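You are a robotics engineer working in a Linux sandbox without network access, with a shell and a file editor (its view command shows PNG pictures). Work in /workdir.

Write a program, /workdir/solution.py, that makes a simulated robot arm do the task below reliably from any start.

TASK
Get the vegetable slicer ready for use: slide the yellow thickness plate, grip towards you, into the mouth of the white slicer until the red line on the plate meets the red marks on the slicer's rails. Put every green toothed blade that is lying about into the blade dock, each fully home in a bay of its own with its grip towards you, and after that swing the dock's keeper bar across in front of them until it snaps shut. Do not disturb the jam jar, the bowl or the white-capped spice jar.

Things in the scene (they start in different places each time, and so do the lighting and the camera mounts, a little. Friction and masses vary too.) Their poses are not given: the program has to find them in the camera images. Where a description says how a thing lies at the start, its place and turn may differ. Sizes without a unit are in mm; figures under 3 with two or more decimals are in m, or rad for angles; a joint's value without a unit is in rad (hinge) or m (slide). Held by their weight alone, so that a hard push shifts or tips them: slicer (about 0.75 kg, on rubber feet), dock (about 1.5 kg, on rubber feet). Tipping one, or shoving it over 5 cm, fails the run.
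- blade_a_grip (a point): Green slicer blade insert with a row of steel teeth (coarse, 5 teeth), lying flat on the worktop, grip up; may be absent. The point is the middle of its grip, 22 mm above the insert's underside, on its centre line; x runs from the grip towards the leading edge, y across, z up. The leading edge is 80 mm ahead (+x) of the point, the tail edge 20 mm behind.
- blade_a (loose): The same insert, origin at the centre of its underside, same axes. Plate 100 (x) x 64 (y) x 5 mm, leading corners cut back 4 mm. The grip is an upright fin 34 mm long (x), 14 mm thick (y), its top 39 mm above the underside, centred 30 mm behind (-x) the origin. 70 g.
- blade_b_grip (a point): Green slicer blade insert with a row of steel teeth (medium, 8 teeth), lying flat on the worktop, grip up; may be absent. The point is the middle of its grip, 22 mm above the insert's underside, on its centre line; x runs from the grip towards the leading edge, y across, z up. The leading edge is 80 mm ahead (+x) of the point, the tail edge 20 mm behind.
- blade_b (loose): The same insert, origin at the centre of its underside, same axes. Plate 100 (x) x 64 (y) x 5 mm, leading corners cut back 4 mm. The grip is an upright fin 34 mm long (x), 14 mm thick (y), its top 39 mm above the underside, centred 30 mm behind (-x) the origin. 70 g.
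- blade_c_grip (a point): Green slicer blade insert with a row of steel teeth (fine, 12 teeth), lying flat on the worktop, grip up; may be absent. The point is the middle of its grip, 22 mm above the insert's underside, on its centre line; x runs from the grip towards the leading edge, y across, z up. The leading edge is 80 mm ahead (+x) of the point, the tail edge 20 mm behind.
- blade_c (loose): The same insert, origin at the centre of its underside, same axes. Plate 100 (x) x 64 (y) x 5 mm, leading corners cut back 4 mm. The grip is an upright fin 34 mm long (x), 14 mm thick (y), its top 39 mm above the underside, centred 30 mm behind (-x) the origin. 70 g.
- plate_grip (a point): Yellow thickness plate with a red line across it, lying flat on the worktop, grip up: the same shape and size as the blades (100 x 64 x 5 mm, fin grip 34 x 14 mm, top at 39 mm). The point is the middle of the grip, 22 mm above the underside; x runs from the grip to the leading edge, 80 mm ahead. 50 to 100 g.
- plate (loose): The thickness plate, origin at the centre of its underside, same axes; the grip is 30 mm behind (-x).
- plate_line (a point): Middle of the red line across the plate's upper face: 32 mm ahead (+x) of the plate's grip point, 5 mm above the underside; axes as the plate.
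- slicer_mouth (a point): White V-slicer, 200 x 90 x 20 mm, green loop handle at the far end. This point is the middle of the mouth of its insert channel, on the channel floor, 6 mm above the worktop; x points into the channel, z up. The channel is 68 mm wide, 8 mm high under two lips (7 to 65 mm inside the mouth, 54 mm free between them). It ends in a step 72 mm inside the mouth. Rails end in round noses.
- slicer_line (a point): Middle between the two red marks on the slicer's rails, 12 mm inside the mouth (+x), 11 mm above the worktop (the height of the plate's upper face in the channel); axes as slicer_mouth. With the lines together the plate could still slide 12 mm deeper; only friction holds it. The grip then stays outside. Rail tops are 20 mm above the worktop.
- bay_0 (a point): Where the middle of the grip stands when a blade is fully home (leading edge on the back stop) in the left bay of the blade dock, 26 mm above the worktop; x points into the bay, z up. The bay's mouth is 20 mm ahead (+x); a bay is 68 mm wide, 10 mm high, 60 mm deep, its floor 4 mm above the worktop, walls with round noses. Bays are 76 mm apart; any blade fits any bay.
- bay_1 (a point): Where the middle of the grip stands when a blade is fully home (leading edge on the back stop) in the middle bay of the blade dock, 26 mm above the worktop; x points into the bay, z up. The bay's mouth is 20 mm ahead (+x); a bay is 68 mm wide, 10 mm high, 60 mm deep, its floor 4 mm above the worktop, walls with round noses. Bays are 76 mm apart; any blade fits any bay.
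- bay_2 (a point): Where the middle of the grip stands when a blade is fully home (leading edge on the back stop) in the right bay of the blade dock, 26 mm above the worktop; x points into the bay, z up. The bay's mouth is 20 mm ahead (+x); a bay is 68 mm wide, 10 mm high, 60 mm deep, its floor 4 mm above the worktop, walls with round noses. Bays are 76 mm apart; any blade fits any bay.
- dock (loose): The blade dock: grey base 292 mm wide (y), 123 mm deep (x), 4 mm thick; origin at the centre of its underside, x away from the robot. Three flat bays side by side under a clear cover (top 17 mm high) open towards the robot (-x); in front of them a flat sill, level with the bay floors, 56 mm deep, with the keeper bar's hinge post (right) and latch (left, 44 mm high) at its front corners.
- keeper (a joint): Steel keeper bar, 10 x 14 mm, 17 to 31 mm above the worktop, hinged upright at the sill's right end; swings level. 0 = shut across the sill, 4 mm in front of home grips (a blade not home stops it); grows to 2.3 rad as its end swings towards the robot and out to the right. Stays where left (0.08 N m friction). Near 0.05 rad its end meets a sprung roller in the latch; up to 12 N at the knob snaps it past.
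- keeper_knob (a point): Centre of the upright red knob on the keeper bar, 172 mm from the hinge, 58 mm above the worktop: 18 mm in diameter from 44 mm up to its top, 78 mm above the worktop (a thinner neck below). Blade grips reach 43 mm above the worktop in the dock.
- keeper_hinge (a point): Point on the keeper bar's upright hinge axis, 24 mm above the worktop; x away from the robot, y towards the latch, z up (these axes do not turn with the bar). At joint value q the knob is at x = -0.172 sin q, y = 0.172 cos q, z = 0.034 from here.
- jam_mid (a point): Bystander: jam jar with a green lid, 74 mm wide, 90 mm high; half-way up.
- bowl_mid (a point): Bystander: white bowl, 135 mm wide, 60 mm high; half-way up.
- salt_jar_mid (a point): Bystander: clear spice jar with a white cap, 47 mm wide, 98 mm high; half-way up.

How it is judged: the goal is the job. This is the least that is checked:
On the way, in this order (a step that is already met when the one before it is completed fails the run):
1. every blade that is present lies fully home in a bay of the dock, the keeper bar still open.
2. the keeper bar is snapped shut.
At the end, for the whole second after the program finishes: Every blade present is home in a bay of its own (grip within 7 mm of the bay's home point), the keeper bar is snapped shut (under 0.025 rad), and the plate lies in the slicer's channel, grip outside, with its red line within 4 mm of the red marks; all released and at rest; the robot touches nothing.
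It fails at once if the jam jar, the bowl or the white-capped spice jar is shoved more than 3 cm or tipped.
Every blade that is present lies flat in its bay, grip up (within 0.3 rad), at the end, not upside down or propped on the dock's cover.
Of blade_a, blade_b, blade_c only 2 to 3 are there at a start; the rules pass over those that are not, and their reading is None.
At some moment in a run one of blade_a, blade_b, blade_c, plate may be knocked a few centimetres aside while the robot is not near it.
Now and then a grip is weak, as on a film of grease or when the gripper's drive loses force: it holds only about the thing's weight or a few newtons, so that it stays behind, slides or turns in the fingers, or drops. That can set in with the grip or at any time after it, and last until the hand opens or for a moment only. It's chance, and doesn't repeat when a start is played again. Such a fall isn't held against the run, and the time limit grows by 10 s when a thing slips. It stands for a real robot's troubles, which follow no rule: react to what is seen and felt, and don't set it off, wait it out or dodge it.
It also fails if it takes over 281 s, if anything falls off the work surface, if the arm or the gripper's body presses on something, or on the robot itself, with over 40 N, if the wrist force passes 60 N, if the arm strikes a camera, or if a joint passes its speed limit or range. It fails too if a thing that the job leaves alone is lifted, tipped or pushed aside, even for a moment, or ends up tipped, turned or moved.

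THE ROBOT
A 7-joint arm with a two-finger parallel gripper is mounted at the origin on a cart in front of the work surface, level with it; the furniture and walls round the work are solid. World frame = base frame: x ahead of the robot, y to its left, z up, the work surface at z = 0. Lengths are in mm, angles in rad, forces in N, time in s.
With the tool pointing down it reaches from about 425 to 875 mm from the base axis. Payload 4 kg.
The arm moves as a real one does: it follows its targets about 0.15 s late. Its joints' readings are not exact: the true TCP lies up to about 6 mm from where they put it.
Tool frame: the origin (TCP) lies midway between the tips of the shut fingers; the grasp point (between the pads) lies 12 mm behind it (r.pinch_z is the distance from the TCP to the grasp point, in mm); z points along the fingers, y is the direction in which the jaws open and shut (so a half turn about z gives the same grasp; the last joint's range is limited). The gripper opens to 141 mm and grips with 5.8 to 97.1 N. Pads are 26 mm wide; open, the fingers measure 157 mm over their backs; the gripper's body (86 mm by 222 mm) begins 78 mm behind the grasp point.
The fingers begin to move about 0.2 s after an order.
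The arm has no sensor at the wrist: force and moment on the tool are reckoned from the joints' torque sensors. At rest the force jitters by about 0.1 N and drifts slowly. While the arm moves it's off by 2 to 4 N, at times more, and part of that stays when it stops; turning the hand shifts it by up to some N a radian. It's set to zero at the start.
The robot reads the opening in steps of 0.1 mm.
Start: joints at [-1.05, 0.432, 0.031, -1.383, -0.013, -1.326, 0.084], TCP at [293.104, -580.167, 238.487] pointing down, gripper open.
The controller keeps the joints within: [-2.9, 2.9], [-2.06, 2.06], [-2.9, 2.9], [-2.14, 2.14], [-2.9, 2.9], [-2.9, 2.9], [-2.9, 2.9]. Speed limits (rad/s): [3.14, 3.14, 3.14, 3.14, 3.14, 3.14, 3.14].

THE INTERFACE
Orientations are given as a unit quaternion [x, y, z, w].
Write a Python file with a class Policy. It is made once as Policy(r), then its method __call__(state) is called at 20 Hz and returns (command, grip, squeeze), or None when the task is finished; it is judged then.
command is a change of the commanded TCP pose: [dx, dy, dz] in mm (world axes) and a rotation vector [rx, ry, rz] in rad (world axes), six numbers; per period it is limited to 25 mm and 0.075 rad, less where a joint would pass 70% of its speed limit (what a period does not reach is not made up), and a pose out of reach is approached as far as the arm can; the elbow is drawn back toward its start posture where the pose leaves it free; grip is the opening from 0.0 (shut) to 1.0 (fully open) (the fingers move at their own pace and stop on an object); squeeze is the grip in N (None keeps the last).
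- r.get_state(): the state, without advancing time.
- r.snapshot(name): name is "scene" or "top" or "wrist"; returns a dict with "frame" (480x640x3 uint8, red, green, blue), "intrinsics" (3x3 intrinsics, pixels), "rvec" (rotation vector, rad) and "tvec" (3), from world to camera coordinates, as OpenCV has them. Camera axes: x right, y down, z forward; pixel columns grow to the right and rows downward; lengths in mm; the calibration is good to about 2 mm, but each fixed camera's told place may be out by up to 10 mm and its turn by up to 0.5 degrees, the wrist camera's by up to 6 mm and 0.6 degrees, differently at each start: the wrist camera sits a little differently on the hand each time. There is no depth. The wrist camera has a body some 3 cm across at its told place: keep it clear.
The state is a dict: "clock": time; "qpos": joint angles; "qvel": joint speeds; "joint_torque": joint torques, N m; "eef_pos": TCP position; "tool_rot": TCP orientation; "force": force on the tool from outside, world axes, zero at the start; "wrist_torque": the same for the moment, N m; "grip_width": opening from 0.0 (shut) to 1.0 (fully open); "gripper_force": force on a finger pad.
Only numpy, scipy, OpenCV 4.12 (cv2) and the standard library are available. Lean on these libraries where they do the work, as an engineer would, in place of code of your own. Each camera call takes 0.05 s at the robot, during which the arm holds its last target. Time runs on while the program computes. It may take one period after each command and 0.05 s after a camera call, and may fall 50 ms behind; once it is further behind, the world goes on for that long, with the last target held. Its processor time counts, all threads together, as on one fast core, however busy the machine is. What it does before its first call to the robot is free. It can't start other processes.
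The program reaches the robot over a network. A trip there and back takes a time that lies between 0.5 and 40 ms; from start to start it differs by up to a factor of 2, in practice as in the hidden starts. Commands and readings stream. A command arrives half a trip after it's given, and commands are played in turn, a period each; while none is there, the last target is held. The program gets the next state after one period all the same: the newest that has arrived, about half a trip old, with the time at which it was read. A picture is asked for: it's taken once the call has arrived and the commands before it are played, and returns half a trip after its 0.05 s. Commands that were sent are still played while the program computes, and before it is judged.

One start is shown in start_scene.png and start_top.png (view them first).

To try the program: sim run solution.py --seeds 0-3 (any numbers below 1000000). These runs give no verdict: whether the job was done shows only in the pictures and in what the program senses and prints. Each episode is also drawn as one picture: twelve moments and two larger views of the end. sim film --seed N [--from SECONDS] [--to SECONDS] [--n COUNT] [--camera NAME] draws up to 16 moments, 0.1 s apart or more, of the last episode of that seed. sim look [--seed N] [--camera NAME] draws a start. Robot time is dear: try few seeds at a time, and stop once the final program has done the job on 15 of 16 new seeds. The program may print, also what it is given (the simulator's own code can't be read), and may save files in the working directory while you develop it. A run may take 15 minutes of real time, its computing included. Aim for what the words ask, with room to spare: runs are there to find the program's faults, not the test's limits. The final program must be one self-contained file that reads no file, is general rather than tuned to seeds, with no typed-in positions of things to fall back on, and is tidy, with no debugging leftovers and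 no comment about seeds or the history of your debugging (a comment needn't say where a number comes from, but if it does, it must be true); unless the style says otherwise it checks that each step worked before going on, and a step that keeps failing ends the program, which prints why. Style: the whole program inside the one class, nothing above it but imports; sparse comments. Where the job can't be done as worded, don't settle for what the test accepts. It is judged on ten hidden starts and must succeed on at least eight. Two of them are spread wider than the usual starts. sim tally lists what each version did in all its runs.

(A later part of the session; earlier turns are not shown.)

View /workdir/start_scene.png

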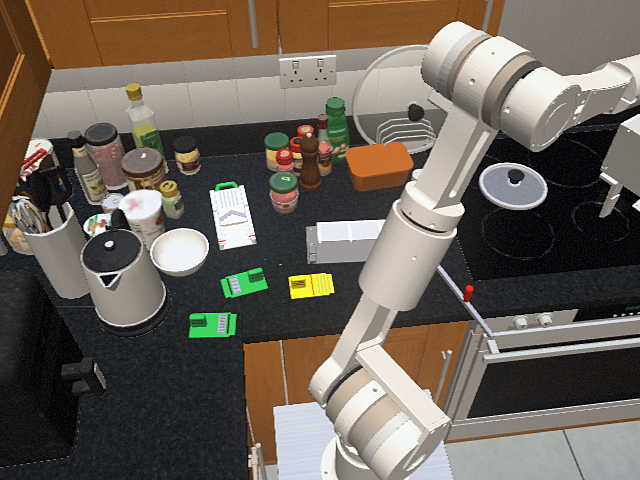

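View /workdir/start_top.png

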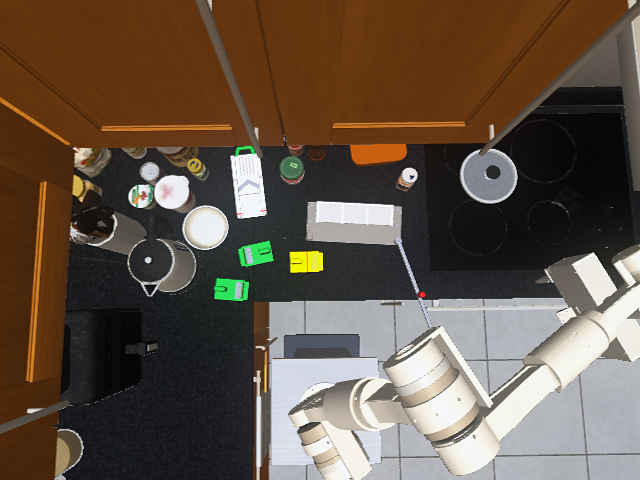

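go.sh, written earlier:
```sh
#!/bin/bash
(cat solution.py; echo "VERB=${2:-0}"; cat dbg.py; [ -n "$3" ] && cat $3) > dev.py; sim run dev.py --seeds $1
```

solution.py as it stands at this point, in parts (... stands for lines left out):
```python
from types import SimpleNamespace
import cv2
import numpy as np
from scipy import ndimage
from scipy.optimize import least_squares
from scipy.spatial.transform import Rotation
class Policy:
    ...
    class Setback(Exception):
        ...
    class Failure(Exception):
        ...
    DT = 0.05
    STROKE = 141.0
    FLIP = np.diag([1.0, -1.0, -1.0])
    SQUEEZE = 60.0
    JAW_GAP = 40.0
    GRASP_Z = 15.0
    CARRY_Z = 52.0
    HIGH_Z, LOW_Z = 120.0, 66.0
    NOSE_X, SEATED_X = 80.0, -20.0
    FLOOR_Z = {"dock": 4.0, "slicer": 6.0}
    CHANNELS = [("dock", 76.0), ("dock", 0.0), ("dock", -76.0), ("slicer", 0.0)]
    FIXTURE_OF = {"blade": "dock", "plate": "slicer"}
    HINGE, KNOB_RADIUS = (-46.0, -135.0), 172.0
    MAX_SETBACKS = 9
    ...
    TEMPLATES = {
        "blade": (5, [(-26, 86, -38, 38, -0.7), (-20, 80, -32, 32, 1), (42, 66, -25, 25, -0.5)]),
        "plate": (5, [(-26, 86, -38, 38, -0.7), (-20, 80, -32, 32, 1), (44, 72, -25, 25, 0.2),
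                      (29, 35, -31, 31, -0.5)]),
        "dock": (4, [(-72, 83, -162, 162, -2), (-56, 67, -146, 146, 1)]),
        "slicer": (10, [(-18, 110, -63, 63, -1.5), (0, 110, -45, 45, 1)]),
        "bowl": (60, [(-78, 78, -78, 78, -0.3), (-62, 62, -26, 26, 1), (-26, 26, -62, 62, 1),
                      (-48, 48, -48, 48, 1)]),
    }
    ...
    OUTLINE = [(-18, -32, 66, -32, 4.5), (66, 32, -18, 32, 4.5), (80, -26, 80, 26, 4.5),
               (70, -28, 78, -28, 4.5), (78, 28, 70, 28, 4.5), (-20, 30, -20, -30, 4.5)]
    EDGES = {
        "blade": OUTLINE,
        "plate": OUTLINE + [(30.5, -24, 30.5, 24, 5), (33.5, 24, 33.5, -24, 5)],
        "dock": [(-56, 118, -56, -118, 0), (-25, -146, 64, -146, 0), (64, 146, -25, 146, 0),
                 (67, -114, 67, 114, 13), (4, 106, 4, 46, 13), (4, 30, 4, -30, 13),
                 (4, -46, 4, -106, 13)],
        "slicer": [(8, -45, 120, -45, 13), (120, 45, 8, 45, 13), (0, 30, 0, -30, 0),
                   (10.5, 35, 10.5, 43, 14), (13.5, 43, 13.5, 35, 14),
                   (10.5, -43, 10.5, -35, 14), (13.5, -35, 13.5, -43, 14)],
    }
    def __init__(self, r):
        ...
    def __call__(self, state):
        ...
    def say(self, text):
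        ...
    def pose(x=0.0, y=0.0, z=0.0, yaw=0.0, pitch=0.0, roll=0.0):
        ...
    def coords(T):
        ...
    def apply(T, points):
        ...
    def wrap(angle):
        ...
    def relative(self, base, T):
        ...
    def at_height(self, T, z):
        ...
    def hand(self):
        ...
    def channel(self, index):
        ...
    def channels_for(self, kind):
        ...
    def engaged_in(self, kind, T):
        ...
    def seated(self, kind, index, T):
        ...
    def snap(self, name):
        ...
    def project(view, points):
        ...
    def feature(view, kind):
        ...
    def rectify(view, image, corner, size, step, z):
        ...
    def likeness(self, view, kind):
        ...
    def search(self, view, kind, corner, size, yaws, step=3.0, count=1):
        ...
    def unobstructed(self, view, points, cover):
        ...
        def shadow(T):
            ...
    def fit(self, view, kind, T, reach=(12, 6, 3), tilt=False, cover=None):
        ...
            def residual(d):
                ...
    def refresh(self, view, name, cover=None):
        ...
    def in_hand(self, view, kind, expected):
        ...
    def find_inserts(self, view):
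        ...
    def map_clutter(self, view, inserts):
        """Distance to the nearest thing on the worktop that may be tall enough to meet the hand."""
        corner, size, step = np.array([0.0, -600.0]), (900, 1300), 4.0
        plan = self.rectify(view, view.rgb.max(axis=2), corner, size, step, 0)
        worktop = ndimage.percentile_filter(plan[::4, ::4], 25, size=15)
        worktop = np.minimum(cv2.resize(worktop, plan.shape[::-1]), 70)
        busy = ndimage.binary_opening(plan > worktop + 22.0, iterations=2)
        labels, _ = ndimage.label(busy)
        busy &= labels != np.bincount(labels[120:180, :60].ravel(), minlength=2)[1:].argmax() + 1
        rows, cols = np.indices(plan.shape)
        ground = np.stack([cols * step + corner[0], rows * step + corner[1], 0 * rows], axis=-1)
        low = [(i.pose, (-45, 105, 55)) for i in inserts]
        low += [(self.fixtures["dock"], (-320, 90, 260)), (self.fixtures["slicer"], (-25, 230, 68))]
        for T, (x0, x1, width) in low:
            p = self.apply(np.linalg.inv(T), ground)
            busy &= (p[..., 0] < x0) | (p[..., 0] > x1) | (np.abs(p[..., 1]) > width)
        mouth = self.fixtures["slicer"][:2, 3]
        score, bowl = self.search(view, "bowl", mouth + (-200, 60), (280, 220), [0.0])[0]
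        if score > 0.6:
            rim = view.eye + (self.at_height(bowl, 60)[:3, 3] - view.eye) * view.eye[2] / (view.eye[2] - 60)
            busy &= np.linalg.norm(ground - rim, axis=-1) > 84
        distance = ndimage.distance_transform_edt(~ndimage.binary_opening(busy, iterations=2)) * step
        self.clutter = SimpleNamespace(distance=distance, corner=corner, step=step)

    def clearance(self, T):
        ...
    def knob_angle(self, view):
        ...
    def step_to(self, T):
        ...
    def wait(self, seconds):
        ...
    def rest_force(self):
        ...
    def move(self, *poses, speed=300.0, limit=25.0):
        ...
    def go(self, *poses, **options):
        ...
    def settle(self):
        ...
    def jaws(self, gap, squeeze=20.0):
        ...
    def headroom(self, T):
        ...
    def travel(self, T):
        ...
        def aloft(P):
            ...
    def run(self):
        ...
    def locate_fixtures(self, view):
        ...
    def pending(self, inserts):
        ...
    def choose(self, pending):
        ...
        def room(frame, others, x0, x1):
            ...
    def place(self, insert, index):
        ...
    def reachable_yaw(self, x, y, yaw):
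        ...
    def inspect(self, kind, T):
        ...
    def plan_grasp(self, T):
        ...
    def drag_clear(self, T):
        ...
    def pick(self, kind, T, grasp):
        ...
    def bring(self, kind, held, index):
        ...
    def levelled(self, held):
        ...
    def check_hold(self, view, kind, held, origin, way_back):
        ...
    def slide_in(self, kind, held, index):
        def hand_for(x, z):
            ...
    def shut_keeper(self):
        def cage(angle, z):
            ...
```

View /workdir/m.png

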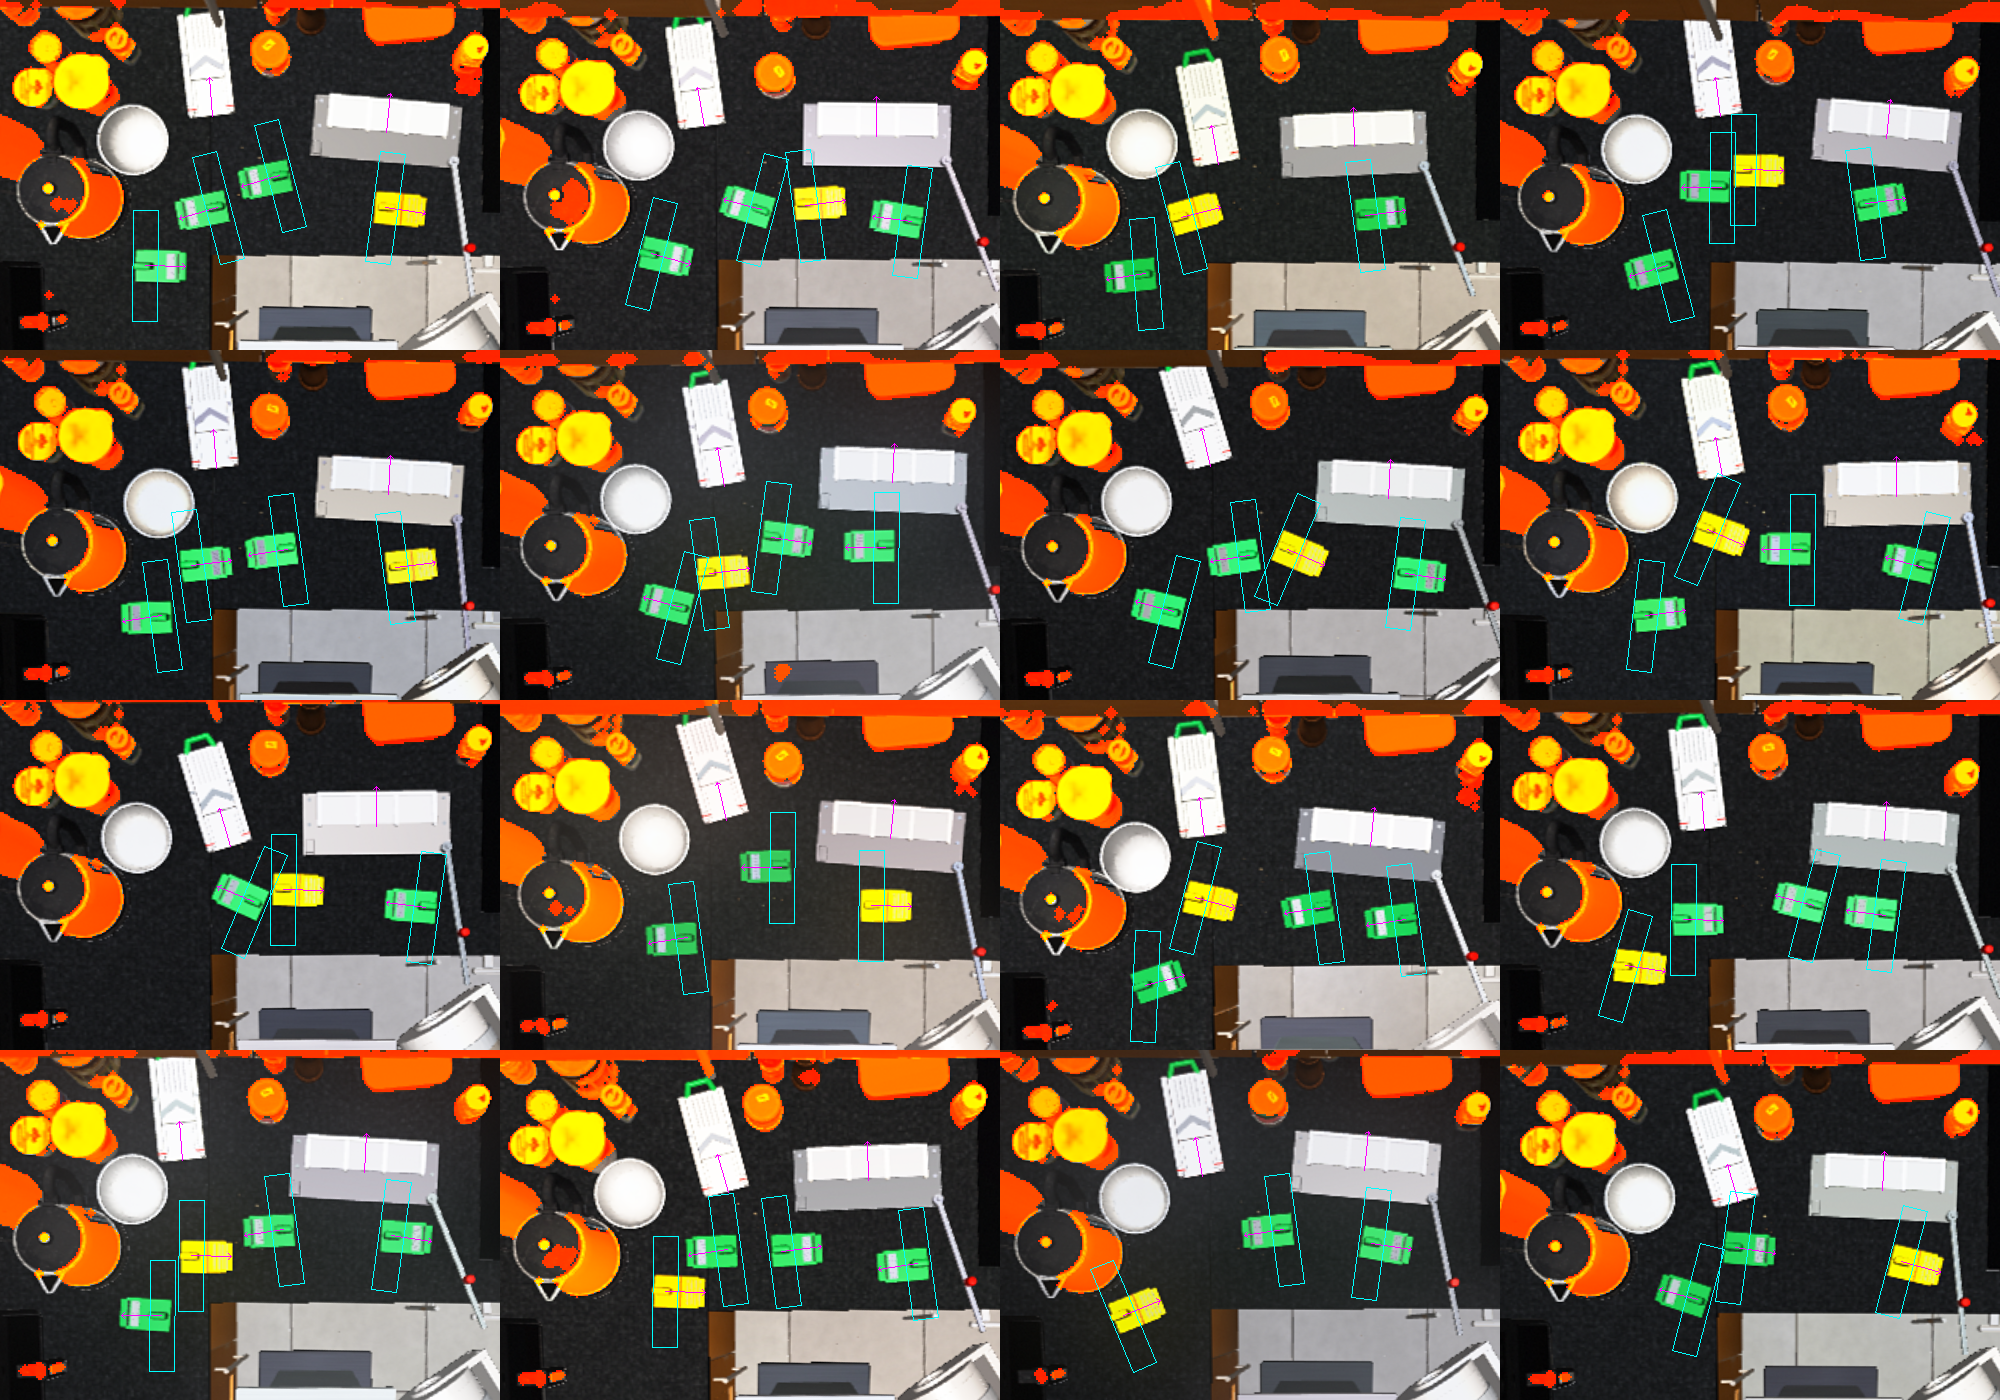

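```bash
cd /workdir; sed -i 's/worktop = np.minimum(cv2.resize(worktop, plan.shape\[::-1\]), 70)/worktop = np.clip(cv2.resize(worktop, plan.shape[::-1]), np.median(plan[90:220, 90:160]), 70)/' solution.py; ./go.sh 0 1
```

```text
seed 0: stopped at 247.46 s: the program stopped with an error, or used up its computing time (247.46 s, 5.84 s of it while the program computed)
  peaks (forces smoothed over 0.04 s; joint_speed as a share of its limit): {'wrist_N': 33.75, 'joint_speed': 0.6}
  printed:
       search 0 dock [(0.88, [566.0, -138.0, -6.0])]
       search 0 slicer [(0.93, [562.0, 222.0, 14.0])]
       search 1 dock [(0.89, [558.0, -142.0, -6.0])]
       fit 1 3.4 dock [ 557.79 -141.13    3.87   -6.01    0.      0.  ] 0.78 
       search 2 slicer [(0.67, [544.0, 216.0, 14.0])]
       fit 2 5.4 slicer [543.18 215.25   5.66  14.53   0.     0.  ] 0.62 
       search 0 blade [(0.86, [416.0, -188.0, 90.0]), (0.86, [472.0, 264.0, -105.0]), (0.85, [340.0, 304.0, 105.0])]
       search 0 plate [(0.85, [488.0, 148.0, -90.0])]
       search 0 bowl [(0.91, [547.0, 347.0, 0.0])]
       search 3 blade [(0.88, [415.0, -196.0, 90.0])]
       fit 3 8.8 blade [ 414.94 -195.75   -1.58   90.48    0.      0.  ] 0.95 
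       fit 3 8.8 blade [ 414.87 -195.72   -1.25   90.42    0.3     1.11] 0.95 [   5.11   -7.16 -121.31    0.45    0.31    1.08]
       grasp room 167.0 askew -0.0
       fit 4 12.7 blade [ 415.64 -195.33   -1.35   90.67    0.17    0.49] 1.0 [  1.04  -0.61 -14.72   0.23   0.16   0.51]
       fit 5 14.0 blade [ 416.21 -194.45   51.99   90.84    0.28    0.77] 1.0 [  1.03  -0.56 -14.58   0.23   0.28   0.78]
       fit 6 17.6 blade [ 462.89 -204.69   51.4    -5.79    1.06   -1.75] 1.0 [  0.34  -1.59 -15.48   0.01   1.09  -1.77]
       fit 6 17.6 dock [ 556.38 -144.56    0.11   -5.96    0.      0.  ] 1.0 
       fit 7 18.8 blade [ 460.86 -210.42    8.98   -5.95    1.09   -1.93] 1.0 [  0.71  -0.57 -15.44   0.12   1.1   -1.98]
       fit 7 18.8 dock [ 556.17 -144.7     0.95   -5.96    0.      0.  ] 1.0 
       fit 8 27.2 dock [ 557.27 -142.38    4.4    -6.01    0.      0.  ] 0.8 
       fit 8 27.2 blade [ 529.2  -218.1     2.24   -6.07    0.      0.  ] 0.95 
    [ 27.2 s] blade is in, +0.0 mm from its mark
       search 9 blade [(0.86, [472.0, 264.0, -105.0]), (0.85, [340.0, 304.0, 105.0]), (0.55, [544.0, -216.0, 173.0])]
       search 9 plate [(0.85, [488.0, 148.0, -90.0])]
       search 10 plate [(0.87, [487.0, 149.0, -90.0])]
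       fit 10 33.2 plate [484.94 149.49  -1.21 -88.75   0.     0.  ] 0.97 
       fit 10 33.2 plate [484.97 149.47  -1.16 -88.77  -0.16   0.93] 0.97 [   1.72   16.04 -121.16    1.21   -0.15    0.89]
       grasp room 46.6 askew -0.0
       fit 11 37.6 plate [485.64 148.56  -0.06 -89.02   0.33   2.25] 1.0 [  2.19  -0.52 -14.03  -0.4    0.31   2.2 ]
       fit 12 38.8 plate [485.17 149.44  52.   -89.05   0.33   2.27] 1.0 [  2.07  -0.56 -14.08  -0.41   0.33   2.24]
       fit 13 42.9 plate [458.86 191.09  52.62  14.22   0.32   2.97] 1.0 [  1.97   0.41 -13.8   -0.32   0.32   2.97]
       fit 13 42.9 slicer [543.13 214.33   5.55  14.48   0.     0.  ] 0.31 
    [ 42.9 s] setback: the slicer is not where it was
       search 14 blade [(0.85, [340.0, 304.0, 105.0]), (0.76, [472.0, 264.0, -105.0]), (0.55, [548.0, -216.0, -180.0])]
       search 14 plate [(0.87, [472.0, 176.0, 23.0])]
       search 15 plate [(0.89, [466.0, 169.0, 25.0])]
       fit 15 52.6 plate [465.92 170.81   1.19  23.01   0.     0.  ] 0.9 
       fit 15 52.6 plate [465.81 171.09   3.93  22.95   1.87   4.64] 0.96 [  22.03   -3.31 -116.11    0.45    1.9     4.63]
       grasp room 101.1 askew -0.0
       fit 16 56.5 plate [466.58 171.1    5.69  23.24   1.74   2.72] 1.0 [  2.39  -0.38 -10.42   0.21   1.65   2.72]
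       fit 17 57.7 plate [466.59 172.17  52.1   23.22   2.     2.73] 1.0 [  2.35  -0.15 -10.26   0.15   1.97   2.72]
       fit 18 60.2 plate [458.45 195.49  52.13  14.65  -0.09   2.71] 1.0 [  2.56  -0.01 -10.1    0.12   2.     2.65]
       fit 18 60.2 slicer [543.52 214.09   5.42  14.76   0.     0.  ] 0.52 
       fit 19 62.4 plate [457.34 192.86  13.05  14.89   0.1    2.67] 1.0 [  2.45   0.35 -10.08   0.15   2.04   2.66]
       fit 19 62.4 slicer [543.58 213.54   5.51  14.89   0.     0.  ] 0.21 
    [ 62.4 s] setback: the slicer is not where it was
       search 20 blade [(0.85, [340.0, 304.0, 105.0]), (0.85, [464.0, -204.0, -8.0]), (0.69, [472.0, 264.0, -105.0])]
       search 20 plate [(0.84, [464.0, 192.0, 15.0])]
       search 21 blade [(0.88, [458.0, -207.0, -5.0])]
       fit 21 71.4 blade [ 459.74 -205.83   -0.41   -7.1     0.      0.  ] 0.95 
       fit 21 71.4 blade [ 459.87 -205.83   -0.52   -6.95   -3.7     0.43] 0.95 [  13.15    1.82 -121.04    0.55   -3.65    0.43]
       grasp room 205.4 askew -0.0
       fit 22 75.4 blade [ 459.3  -205.72    0.81   -7.37   -3.95    1.71] 1.0 [  1.1   -0.51 -13.79  -0.25  -4.01   1.68]
       fit 23 76.7 blade [ 460.47 -205.14   52.33   -7.28   -3.97    1.76] 1.0 [  1.14  -0.29 -13.71  -0.24  -3.97   1.75]
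       fit 24 78.5 blade [ 462.06 -208.72   52.31   -6.02    0.05    2.15] 1.0 [  1.15  -0.31 -13.4   -0.23  -3.95   2.14]
       fit 24 78.5 dock [ 556.39 -143.82    0.58   -5.98    0.      0.  ] 1.0 
       fit 25 80.2 blade [ 460.91 -209.98    7.99   -5.98   -0.1     1.71] 1.0 [  0.99  -0.88 -13.84  -0.29  -4.05   1.69]
       fit 25 80.2 dock [ 556.15 -144.26    1.07   -5.98    0.      0.  ] 1.0 
    [ 83.2 s] jam
       fit 26 87.1 dock [ 556.6  -143.77    0.66   -6.      0.      0.  ] 1.0 
       fit 26 87.1 blade [ 528.07 -220.46    1.83   -5.69    0.      0.  ] 0.41 
    [ 87.1 s] blade is in, -0.4 mm from its mark
       search 27 blade [(0.85, [340.0, 304.0, 105.0]), (0.81, [488.0, -212.0, -8.0]), (0.69, [472.0, 264.0, -105.0])]
       search 27 plate [(0.84, [464.0, 192.0, 15.0])]
       search 28 blade [(0.82, [480.0, -215.0, -5.0])]
       fit 28 93.8 blade [ 481.99 -215.06    1.76   -5.63    0.      0.  ] 0.8 
       fit 28 93.8 blade [ 478.11 -214.37   -6.54   -6.27  -18.46    1.16] 0.68 [   7.71    0.49 -126.78    1.24  -18.42    1.16]
       grasp room 181.0 askew -0.0
       fit 29 97.5 blade [ 481.92 -215.01    1.65   -5.76    0.11   -1.46] 1.0 [  1.5   -0.76 -14.93  -0.25   0.05  -1.5 ]
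       fit 30 102.5 dock [ 557.3  -142.41    4.19   -5.98    0.      0.  ] 0.79 
       fit 30 102.5 blade [ 529.29 -216.64    2.3    -5.73    0.      0.  ] 0.95 
    [102.5 s] blade is in, -0.1 mm from its mark
       search 31 blade [(0.85, [340.0, 304.0, 105.0]), (0.69, [472.0, 264.0, -105.0]), (0.55, [548.0, -216.0, -180.0])]
       search 31 plate [(0.84, [464.0, 192.0, 15.0])]
       search 32 plate [(0.89, [458.0, 190.0, 15.0])]
       fit 32 109.0 plate [458.08 191.88   3.73  13.36   0.     0.  ] 0.96 
       fit 32 109.0 plate [458.09 191.91   3.7   13.39  -0.67   0.87] 0.96 [  23.92    2.38 -115.96   -1.54   -0.7     0.76]
       grasp room 79.8 askew -0.0
       fit 33 113.4 plate [457.78 192.38   5.19  13.31   0.11   2.43] 1.0 [ -0.08  -0.43 -13.73  -0.21   0.2    2.41]
       fit 34 114.6 plate [457.07 193.06  52.13  13.56   0.26   2.59] 1.0 [ -0.15  -0.25 -13.71   0.12   0.29   2.58]
       fit 35 117.2 plate [452.02 190.07  48.74  15.03   9.99   1.06] 1.0 [ -6.32  -0.53 -17.14   0.39   9.95   1.06]
    [119.9 s] setback: the plate slipped
       search 36 blade [(0.85, [340.0, 304.0, 105.0]), (0.68, [472.0, 264.0, -105.0]), (0.55, [548.0, -216.0, -180.0])]
       search 36 plate [(0.85, [460.0, 196.0, 15.0])]
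       search 37 plate [(0.88, [454.0, 192.0, 15.0])]
       fit 37 130.0 plate [453.83 192.8    3.81  12.78   0.     0.  ] 0.96 
       fit 37 130.0 plate [453.84 192.84   3.85  12.81  -0.64   1.08] 0.96 [  23.11    0.03 -116.16   -2.2    -0.64    1.07]
       grasp room 78.8 askew -0.0
       fit 38 133.8 plate [454.66 193.02   5.64  12.66  -0.1    2.68] 1.0 [  2.13  -0.43 -13.05  -0.13  -0.12   2.67]
       fit 39 135.0 plate [454.27 194.22  51.82  12.86  -0.1    2.44] 1.0 [  2.19  -0.27 -13.18  -0.11  -0.13   2.48]
       fit 40 137.6 plate [458.23 192.05  51.96  14.75  -0.14   2.54] 1.0 [  2.25  -0.3  -13.09  -0.09  -0.16   2.54]
       fit 40 137.6 slicer [543.22 214.13   5.52  14.46   0.     0.  ] 0.28 
    [137.6 s] setback: the slicer is not where it was
       search 41 blade [(0.85, [340.0, 304.0, 105.0]), (0.64, [476.0, 268.0, -105.0]), (0.55, [548.0, -216.0, -180.0])]
       search 41 plate [(0.84, [468.0, 204.0, 15.0])]
       search 42 plate [(0.88, [462.0, 200.0, 15.0])]
       fit 42 147.5 plate [462.36 199.55   3.59  14.27   0.     0.  ] 0.96 
       fit 42 147.5 plate [462.37 199.55   3.41  14.32  -0.68   0.1 ] 0.96 [  23.58   -1.31 -116.59   -0.7    -0.71    0.1 ]
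       grasp room 73.0 askew -0.0
       fit 43 151.8 plate [462.11 199.62   5.36  14.01   0.04   2.8 ] 1.0 [  0.13  -0.39 -13.35  -0.25   0.1    2.78]
       fit 44 153.1 plate [461.55 200.36  51.84  14.16   0.12   2.52] 1.0 [  0.07  -0.23 -13.57  -0.22   0.15   2.54]
       fit 45 155.6 plate [457.88 192.06  51.95  14.79   0.04   2.55] 1.0 [  0.12  -0.17 -13.63  -0.18  -0.01   2.55]
       fit 45Traceback (most recent call last):
      File "/workdir/dev.py", line 714, in __call__
        _pk.dump((s.views,s.log,s.fits), open('d/run_%d.pkl'%int(s.views[0].rgb.sum()),'wb')); print('id',int(s.views[0].rgb.sum())); return None
        ~~~~~~~~^^^^^^^^^^^^^^^^^^^^^^^^^^^^^^^^^^^^^^^^^^^^^^^^^^^^^^^^^^^^^^^^^^^^^^^^^^^^^
    OSError: [Errno 27] File too large
     155.6 slicer [543.21 214.11   5.56  14.48   0.     0.  ] 0.33 
    [155.6 s] setback: the slicer is not where it was
       search 46 blade [(0.85, [340.0, 304.0, 105.0]), (0.77, [476.0, 264.0, -105.0]), (0.55, [548.0, -216.0, -180.0])]
       search 46 plate [(0.87, [476.0, 176.0, 23.0])]
       search 47 plate [(0.9, [470.0, 172.0, 25.0])]
       fit 47 165.4 plate [468.97 171.59   1.28  24.71   0.     0.  ] 0.91 
       fit 47 165.4 plate [468.87 171.89   3.96  24.62   1.74   4.86] 0.96 [  21.64   -2.21 -116.06    2.11    1.76    4.85]
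       grasp room 101.1 askew -0.0
       fit 48 169.2 plate [469.82 171.75   5.67  24.83   1.75   2.81] 1.0 [  2.24  -0.35 -10.55   0.19   1.7    2.8 ]
       fit 49 170.4 plate [469.53 172.76  52.06  24.91   1.99   2.81] 1.0 [  2.21  -0.14 -10.44   0.15   1.96   2.8 ]
       fit 50 172.9 plate [458.77 193.8   52.11  14.92  -0.09   2.84] 1.0 [  2.37  -0.26 -10.28   0.12   1.97   2.78]
       fit 50 172.9 slicer [543.22 214.14   5.5   14.51   0.     0.  ] 0.5 
       fit 51 175.0 plate [457.26 193.6   13.3   14.64   0.11   2.78] 1.0 [  2.22  -0.28 -10.22   0.09   2.08   2.74]
       fit 51 175.0 slicer [543.54 213.56   5.57  14.85   0.     0.  ] 0.19 
    [175.0 s] setback: the slicer is not where it was
       search 52 blade [(0.85, [340.0, 304.0, 105.0]), (0.67, [476.0, 264.0, -105.0]), (0.55, [548.0, -216.0, -180.0])]
       search 52 plate [(0.87, [464.0, 196.0, 15.0])]
       search 53 plate [(0.89, [458.0, 192.0, 15.0])]
       fit 53 185.1 plate [456.81 192.6    3.67  13.64   0.     0.  ] 0.96 
       fit 53 185.1 plate [456.83 192.66   3.7   13.67  -0.85   1.27] 0.96 [  22.32    0.16 -116.31   -1.34   -0.88    1.26]
       grasp room 79.3 askew -0.0
       fit 54 188.9 plate [457.57 192.75   5.75  13.49   0.07   2.66] 1.0 [  2.12  -0.4  -12.8   -0.15   0.03   2.66]
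       fit 55 190.2 plate [457.28 193.57  51.87  13.64  -0.01   2.77] 1.0 [  2.2   -0.26 -12.86  -0.1   -0.07   2.78]
       fit 56 192.7 plate [457.74 192.39  51.98  14.49  -0.08   2.79] 1.0 [  2.24  -0.3  -12.81  -0.1   -0.11   2.78]
       fit 56 192.7 slicer [543.48 214.04   5.55  14.84   0.     0.  ] 0.26 
    [192.7 s] setback: the slicer is not where it was
       search 57 blade [(0.85, [340.0, 304.0, 105.0]), (0.6, [480.0, 264.0, -113.0]), (0.55, [548.0, -216.0, -180.0])]
       search 57 plate [(0.85, [464.0, 200.0, 15.0])]
       search 58 plate [(0.89, [458.0, 198.0, 15.0])]
       fit 58 202.7 plate [457.05 199.4    3.9   14.02   0.     0.  ] 0.96 
       fit 58 202.7 plate [457.05 199.44   3.95  14.03  -0.49   0.99] 0.96 [  23.23    2.78 -116.06   -0.98   -0.52    0.98]
       grasp room 72.4 askew -0.0
       fit 59 206.6 plate [457.78 199.62   5.75  13.86  -0.01   2.82] 1.0 [  2.07  -0.4  -13.03  -0.17  -0.04   2.82]
       fit 60 207.8 plate [457.48 200.4   51.86  13.98  -0.03   2.87] 1.0 [  2.16  -0.24 -13.09  -0.13  -0.09   2.87]
       fit 61 210.3 plate [457.73 192.44  51.93  14.5   -0.13   2.88] 1.0 [  2.2   -0.24 -13.07  -0.11  -0.16   2.87]
       fit 61 210.3 slicer [543.54 214.01   5.54  14.87   0.     0.  ] 0.26 
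    [210.3 s] setback: the slicer is not where it was
       search 62 blade [(0.85, [340.0, 304.0, 105.0]), (0.62, [484.0, 264.0, -113.0]), (0.55, [548.0, -216.0, -180.0])]
       search 62 plate [(0.86, [464.0, 200.0, 15.0])]
       search 63 plate [(0.9, [455.0, 196.0, 15.0])]
       fit 63 220.2 plate [456.13 196.28   3.88  15.12   0.     0.  ] 0.96 
       fit 63 220.2 plate [456.14 196.35   3.98  15.13  -0.6    1.4 ] 0.96 [  21.51    0.02 -116.02    0.12   -0.62    1.4 ]
       grasp room 75.3 askew -0.0
       fit 64 223.9 plate [456.72 196.47   5.49  15.22   0.27   2.64] 1.0 [  1.9   -0.42 -13.28   0.11   0.24   2.64]
       fit 65 225.1 plate [454.54 196.89  50.33  15.44   3.7    2.16] 1.0 [  0.11  -0.27 -14.89   0.22   3.65   2.16]
       fit 66 227.6 plate [458.31 191.89  52.02  14.51  -0.24   2.18] 1.0 [  0.13  -0.4  -14.97   0.26   3.43   2.18]
       fit 66 227.6 slicer [543.4  214.25   5.5   14.7    0.     0.  ] 0.57 
       fit 67 229.7 plate [457.04 193.83  13.27  14.87   0.2    2.22] 1.0 [  0.19   0.2  -14.83   0.28   3.56   2.2 ]
       fit 67 229.7 slicer [543.55 213.65   5.46  14.87   0.     0.  ] 0.22 
    [229.7 s] setback: the slicer is not where it was
       search 68 blade [(0.85, [340.0, 304.0, 105.0]), (0.68, [484.0, 264.0, -113.0]), (0.55, [548.0, -216.0, -180.0])]
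       search 68 plate [(0.84, [464.0, 196.0, 15.0])]
       search 69 plate [(0.88, [458.0, 192.0, 15.0])]
       fit 69 239.8 plate [457.32 191.89   3.76  13.66   0.     0.  ] 0.96 
       fit 69 239.8 plate [457.33 191.95   3.84  13.68  -0.59   1.23] 0.96 [  22.54   -0.67 -116.16   -1.33   -0.61    1.23]
       grasp room 80.0 askew -0.0
       fit 70 243.6 plate [458.09 192.12   5.79  13.5    0.03   2.83] 1.0 [  2.12  -0.41 -12.85  -0.16  -0.01   2.83]
       fit 71 244.8 plate [457.65 193.32  51.76  13.71  -0.04   2.75] 1.0 [  2.2   -0.3  -13.02  -0.11  -0.1    2.76]
       fit 72 247.5 plate [457.97 192.38  51.96  14.67  -0.12   2.79] 1.0 [  2.25  -0.31 -12.96  -0.11  -0.15   2.78]
       fit 72 247.5 slicer [543.49 214.05   5.59  14.81   0.     0.  ] 0.28 
    [247.5 s] setback: the slicer is not where it was
    [247.5 s] giving up: too many setbacks
seed 0 drawn, picture: /workdir/pics/film_19_0.png
1 run
```

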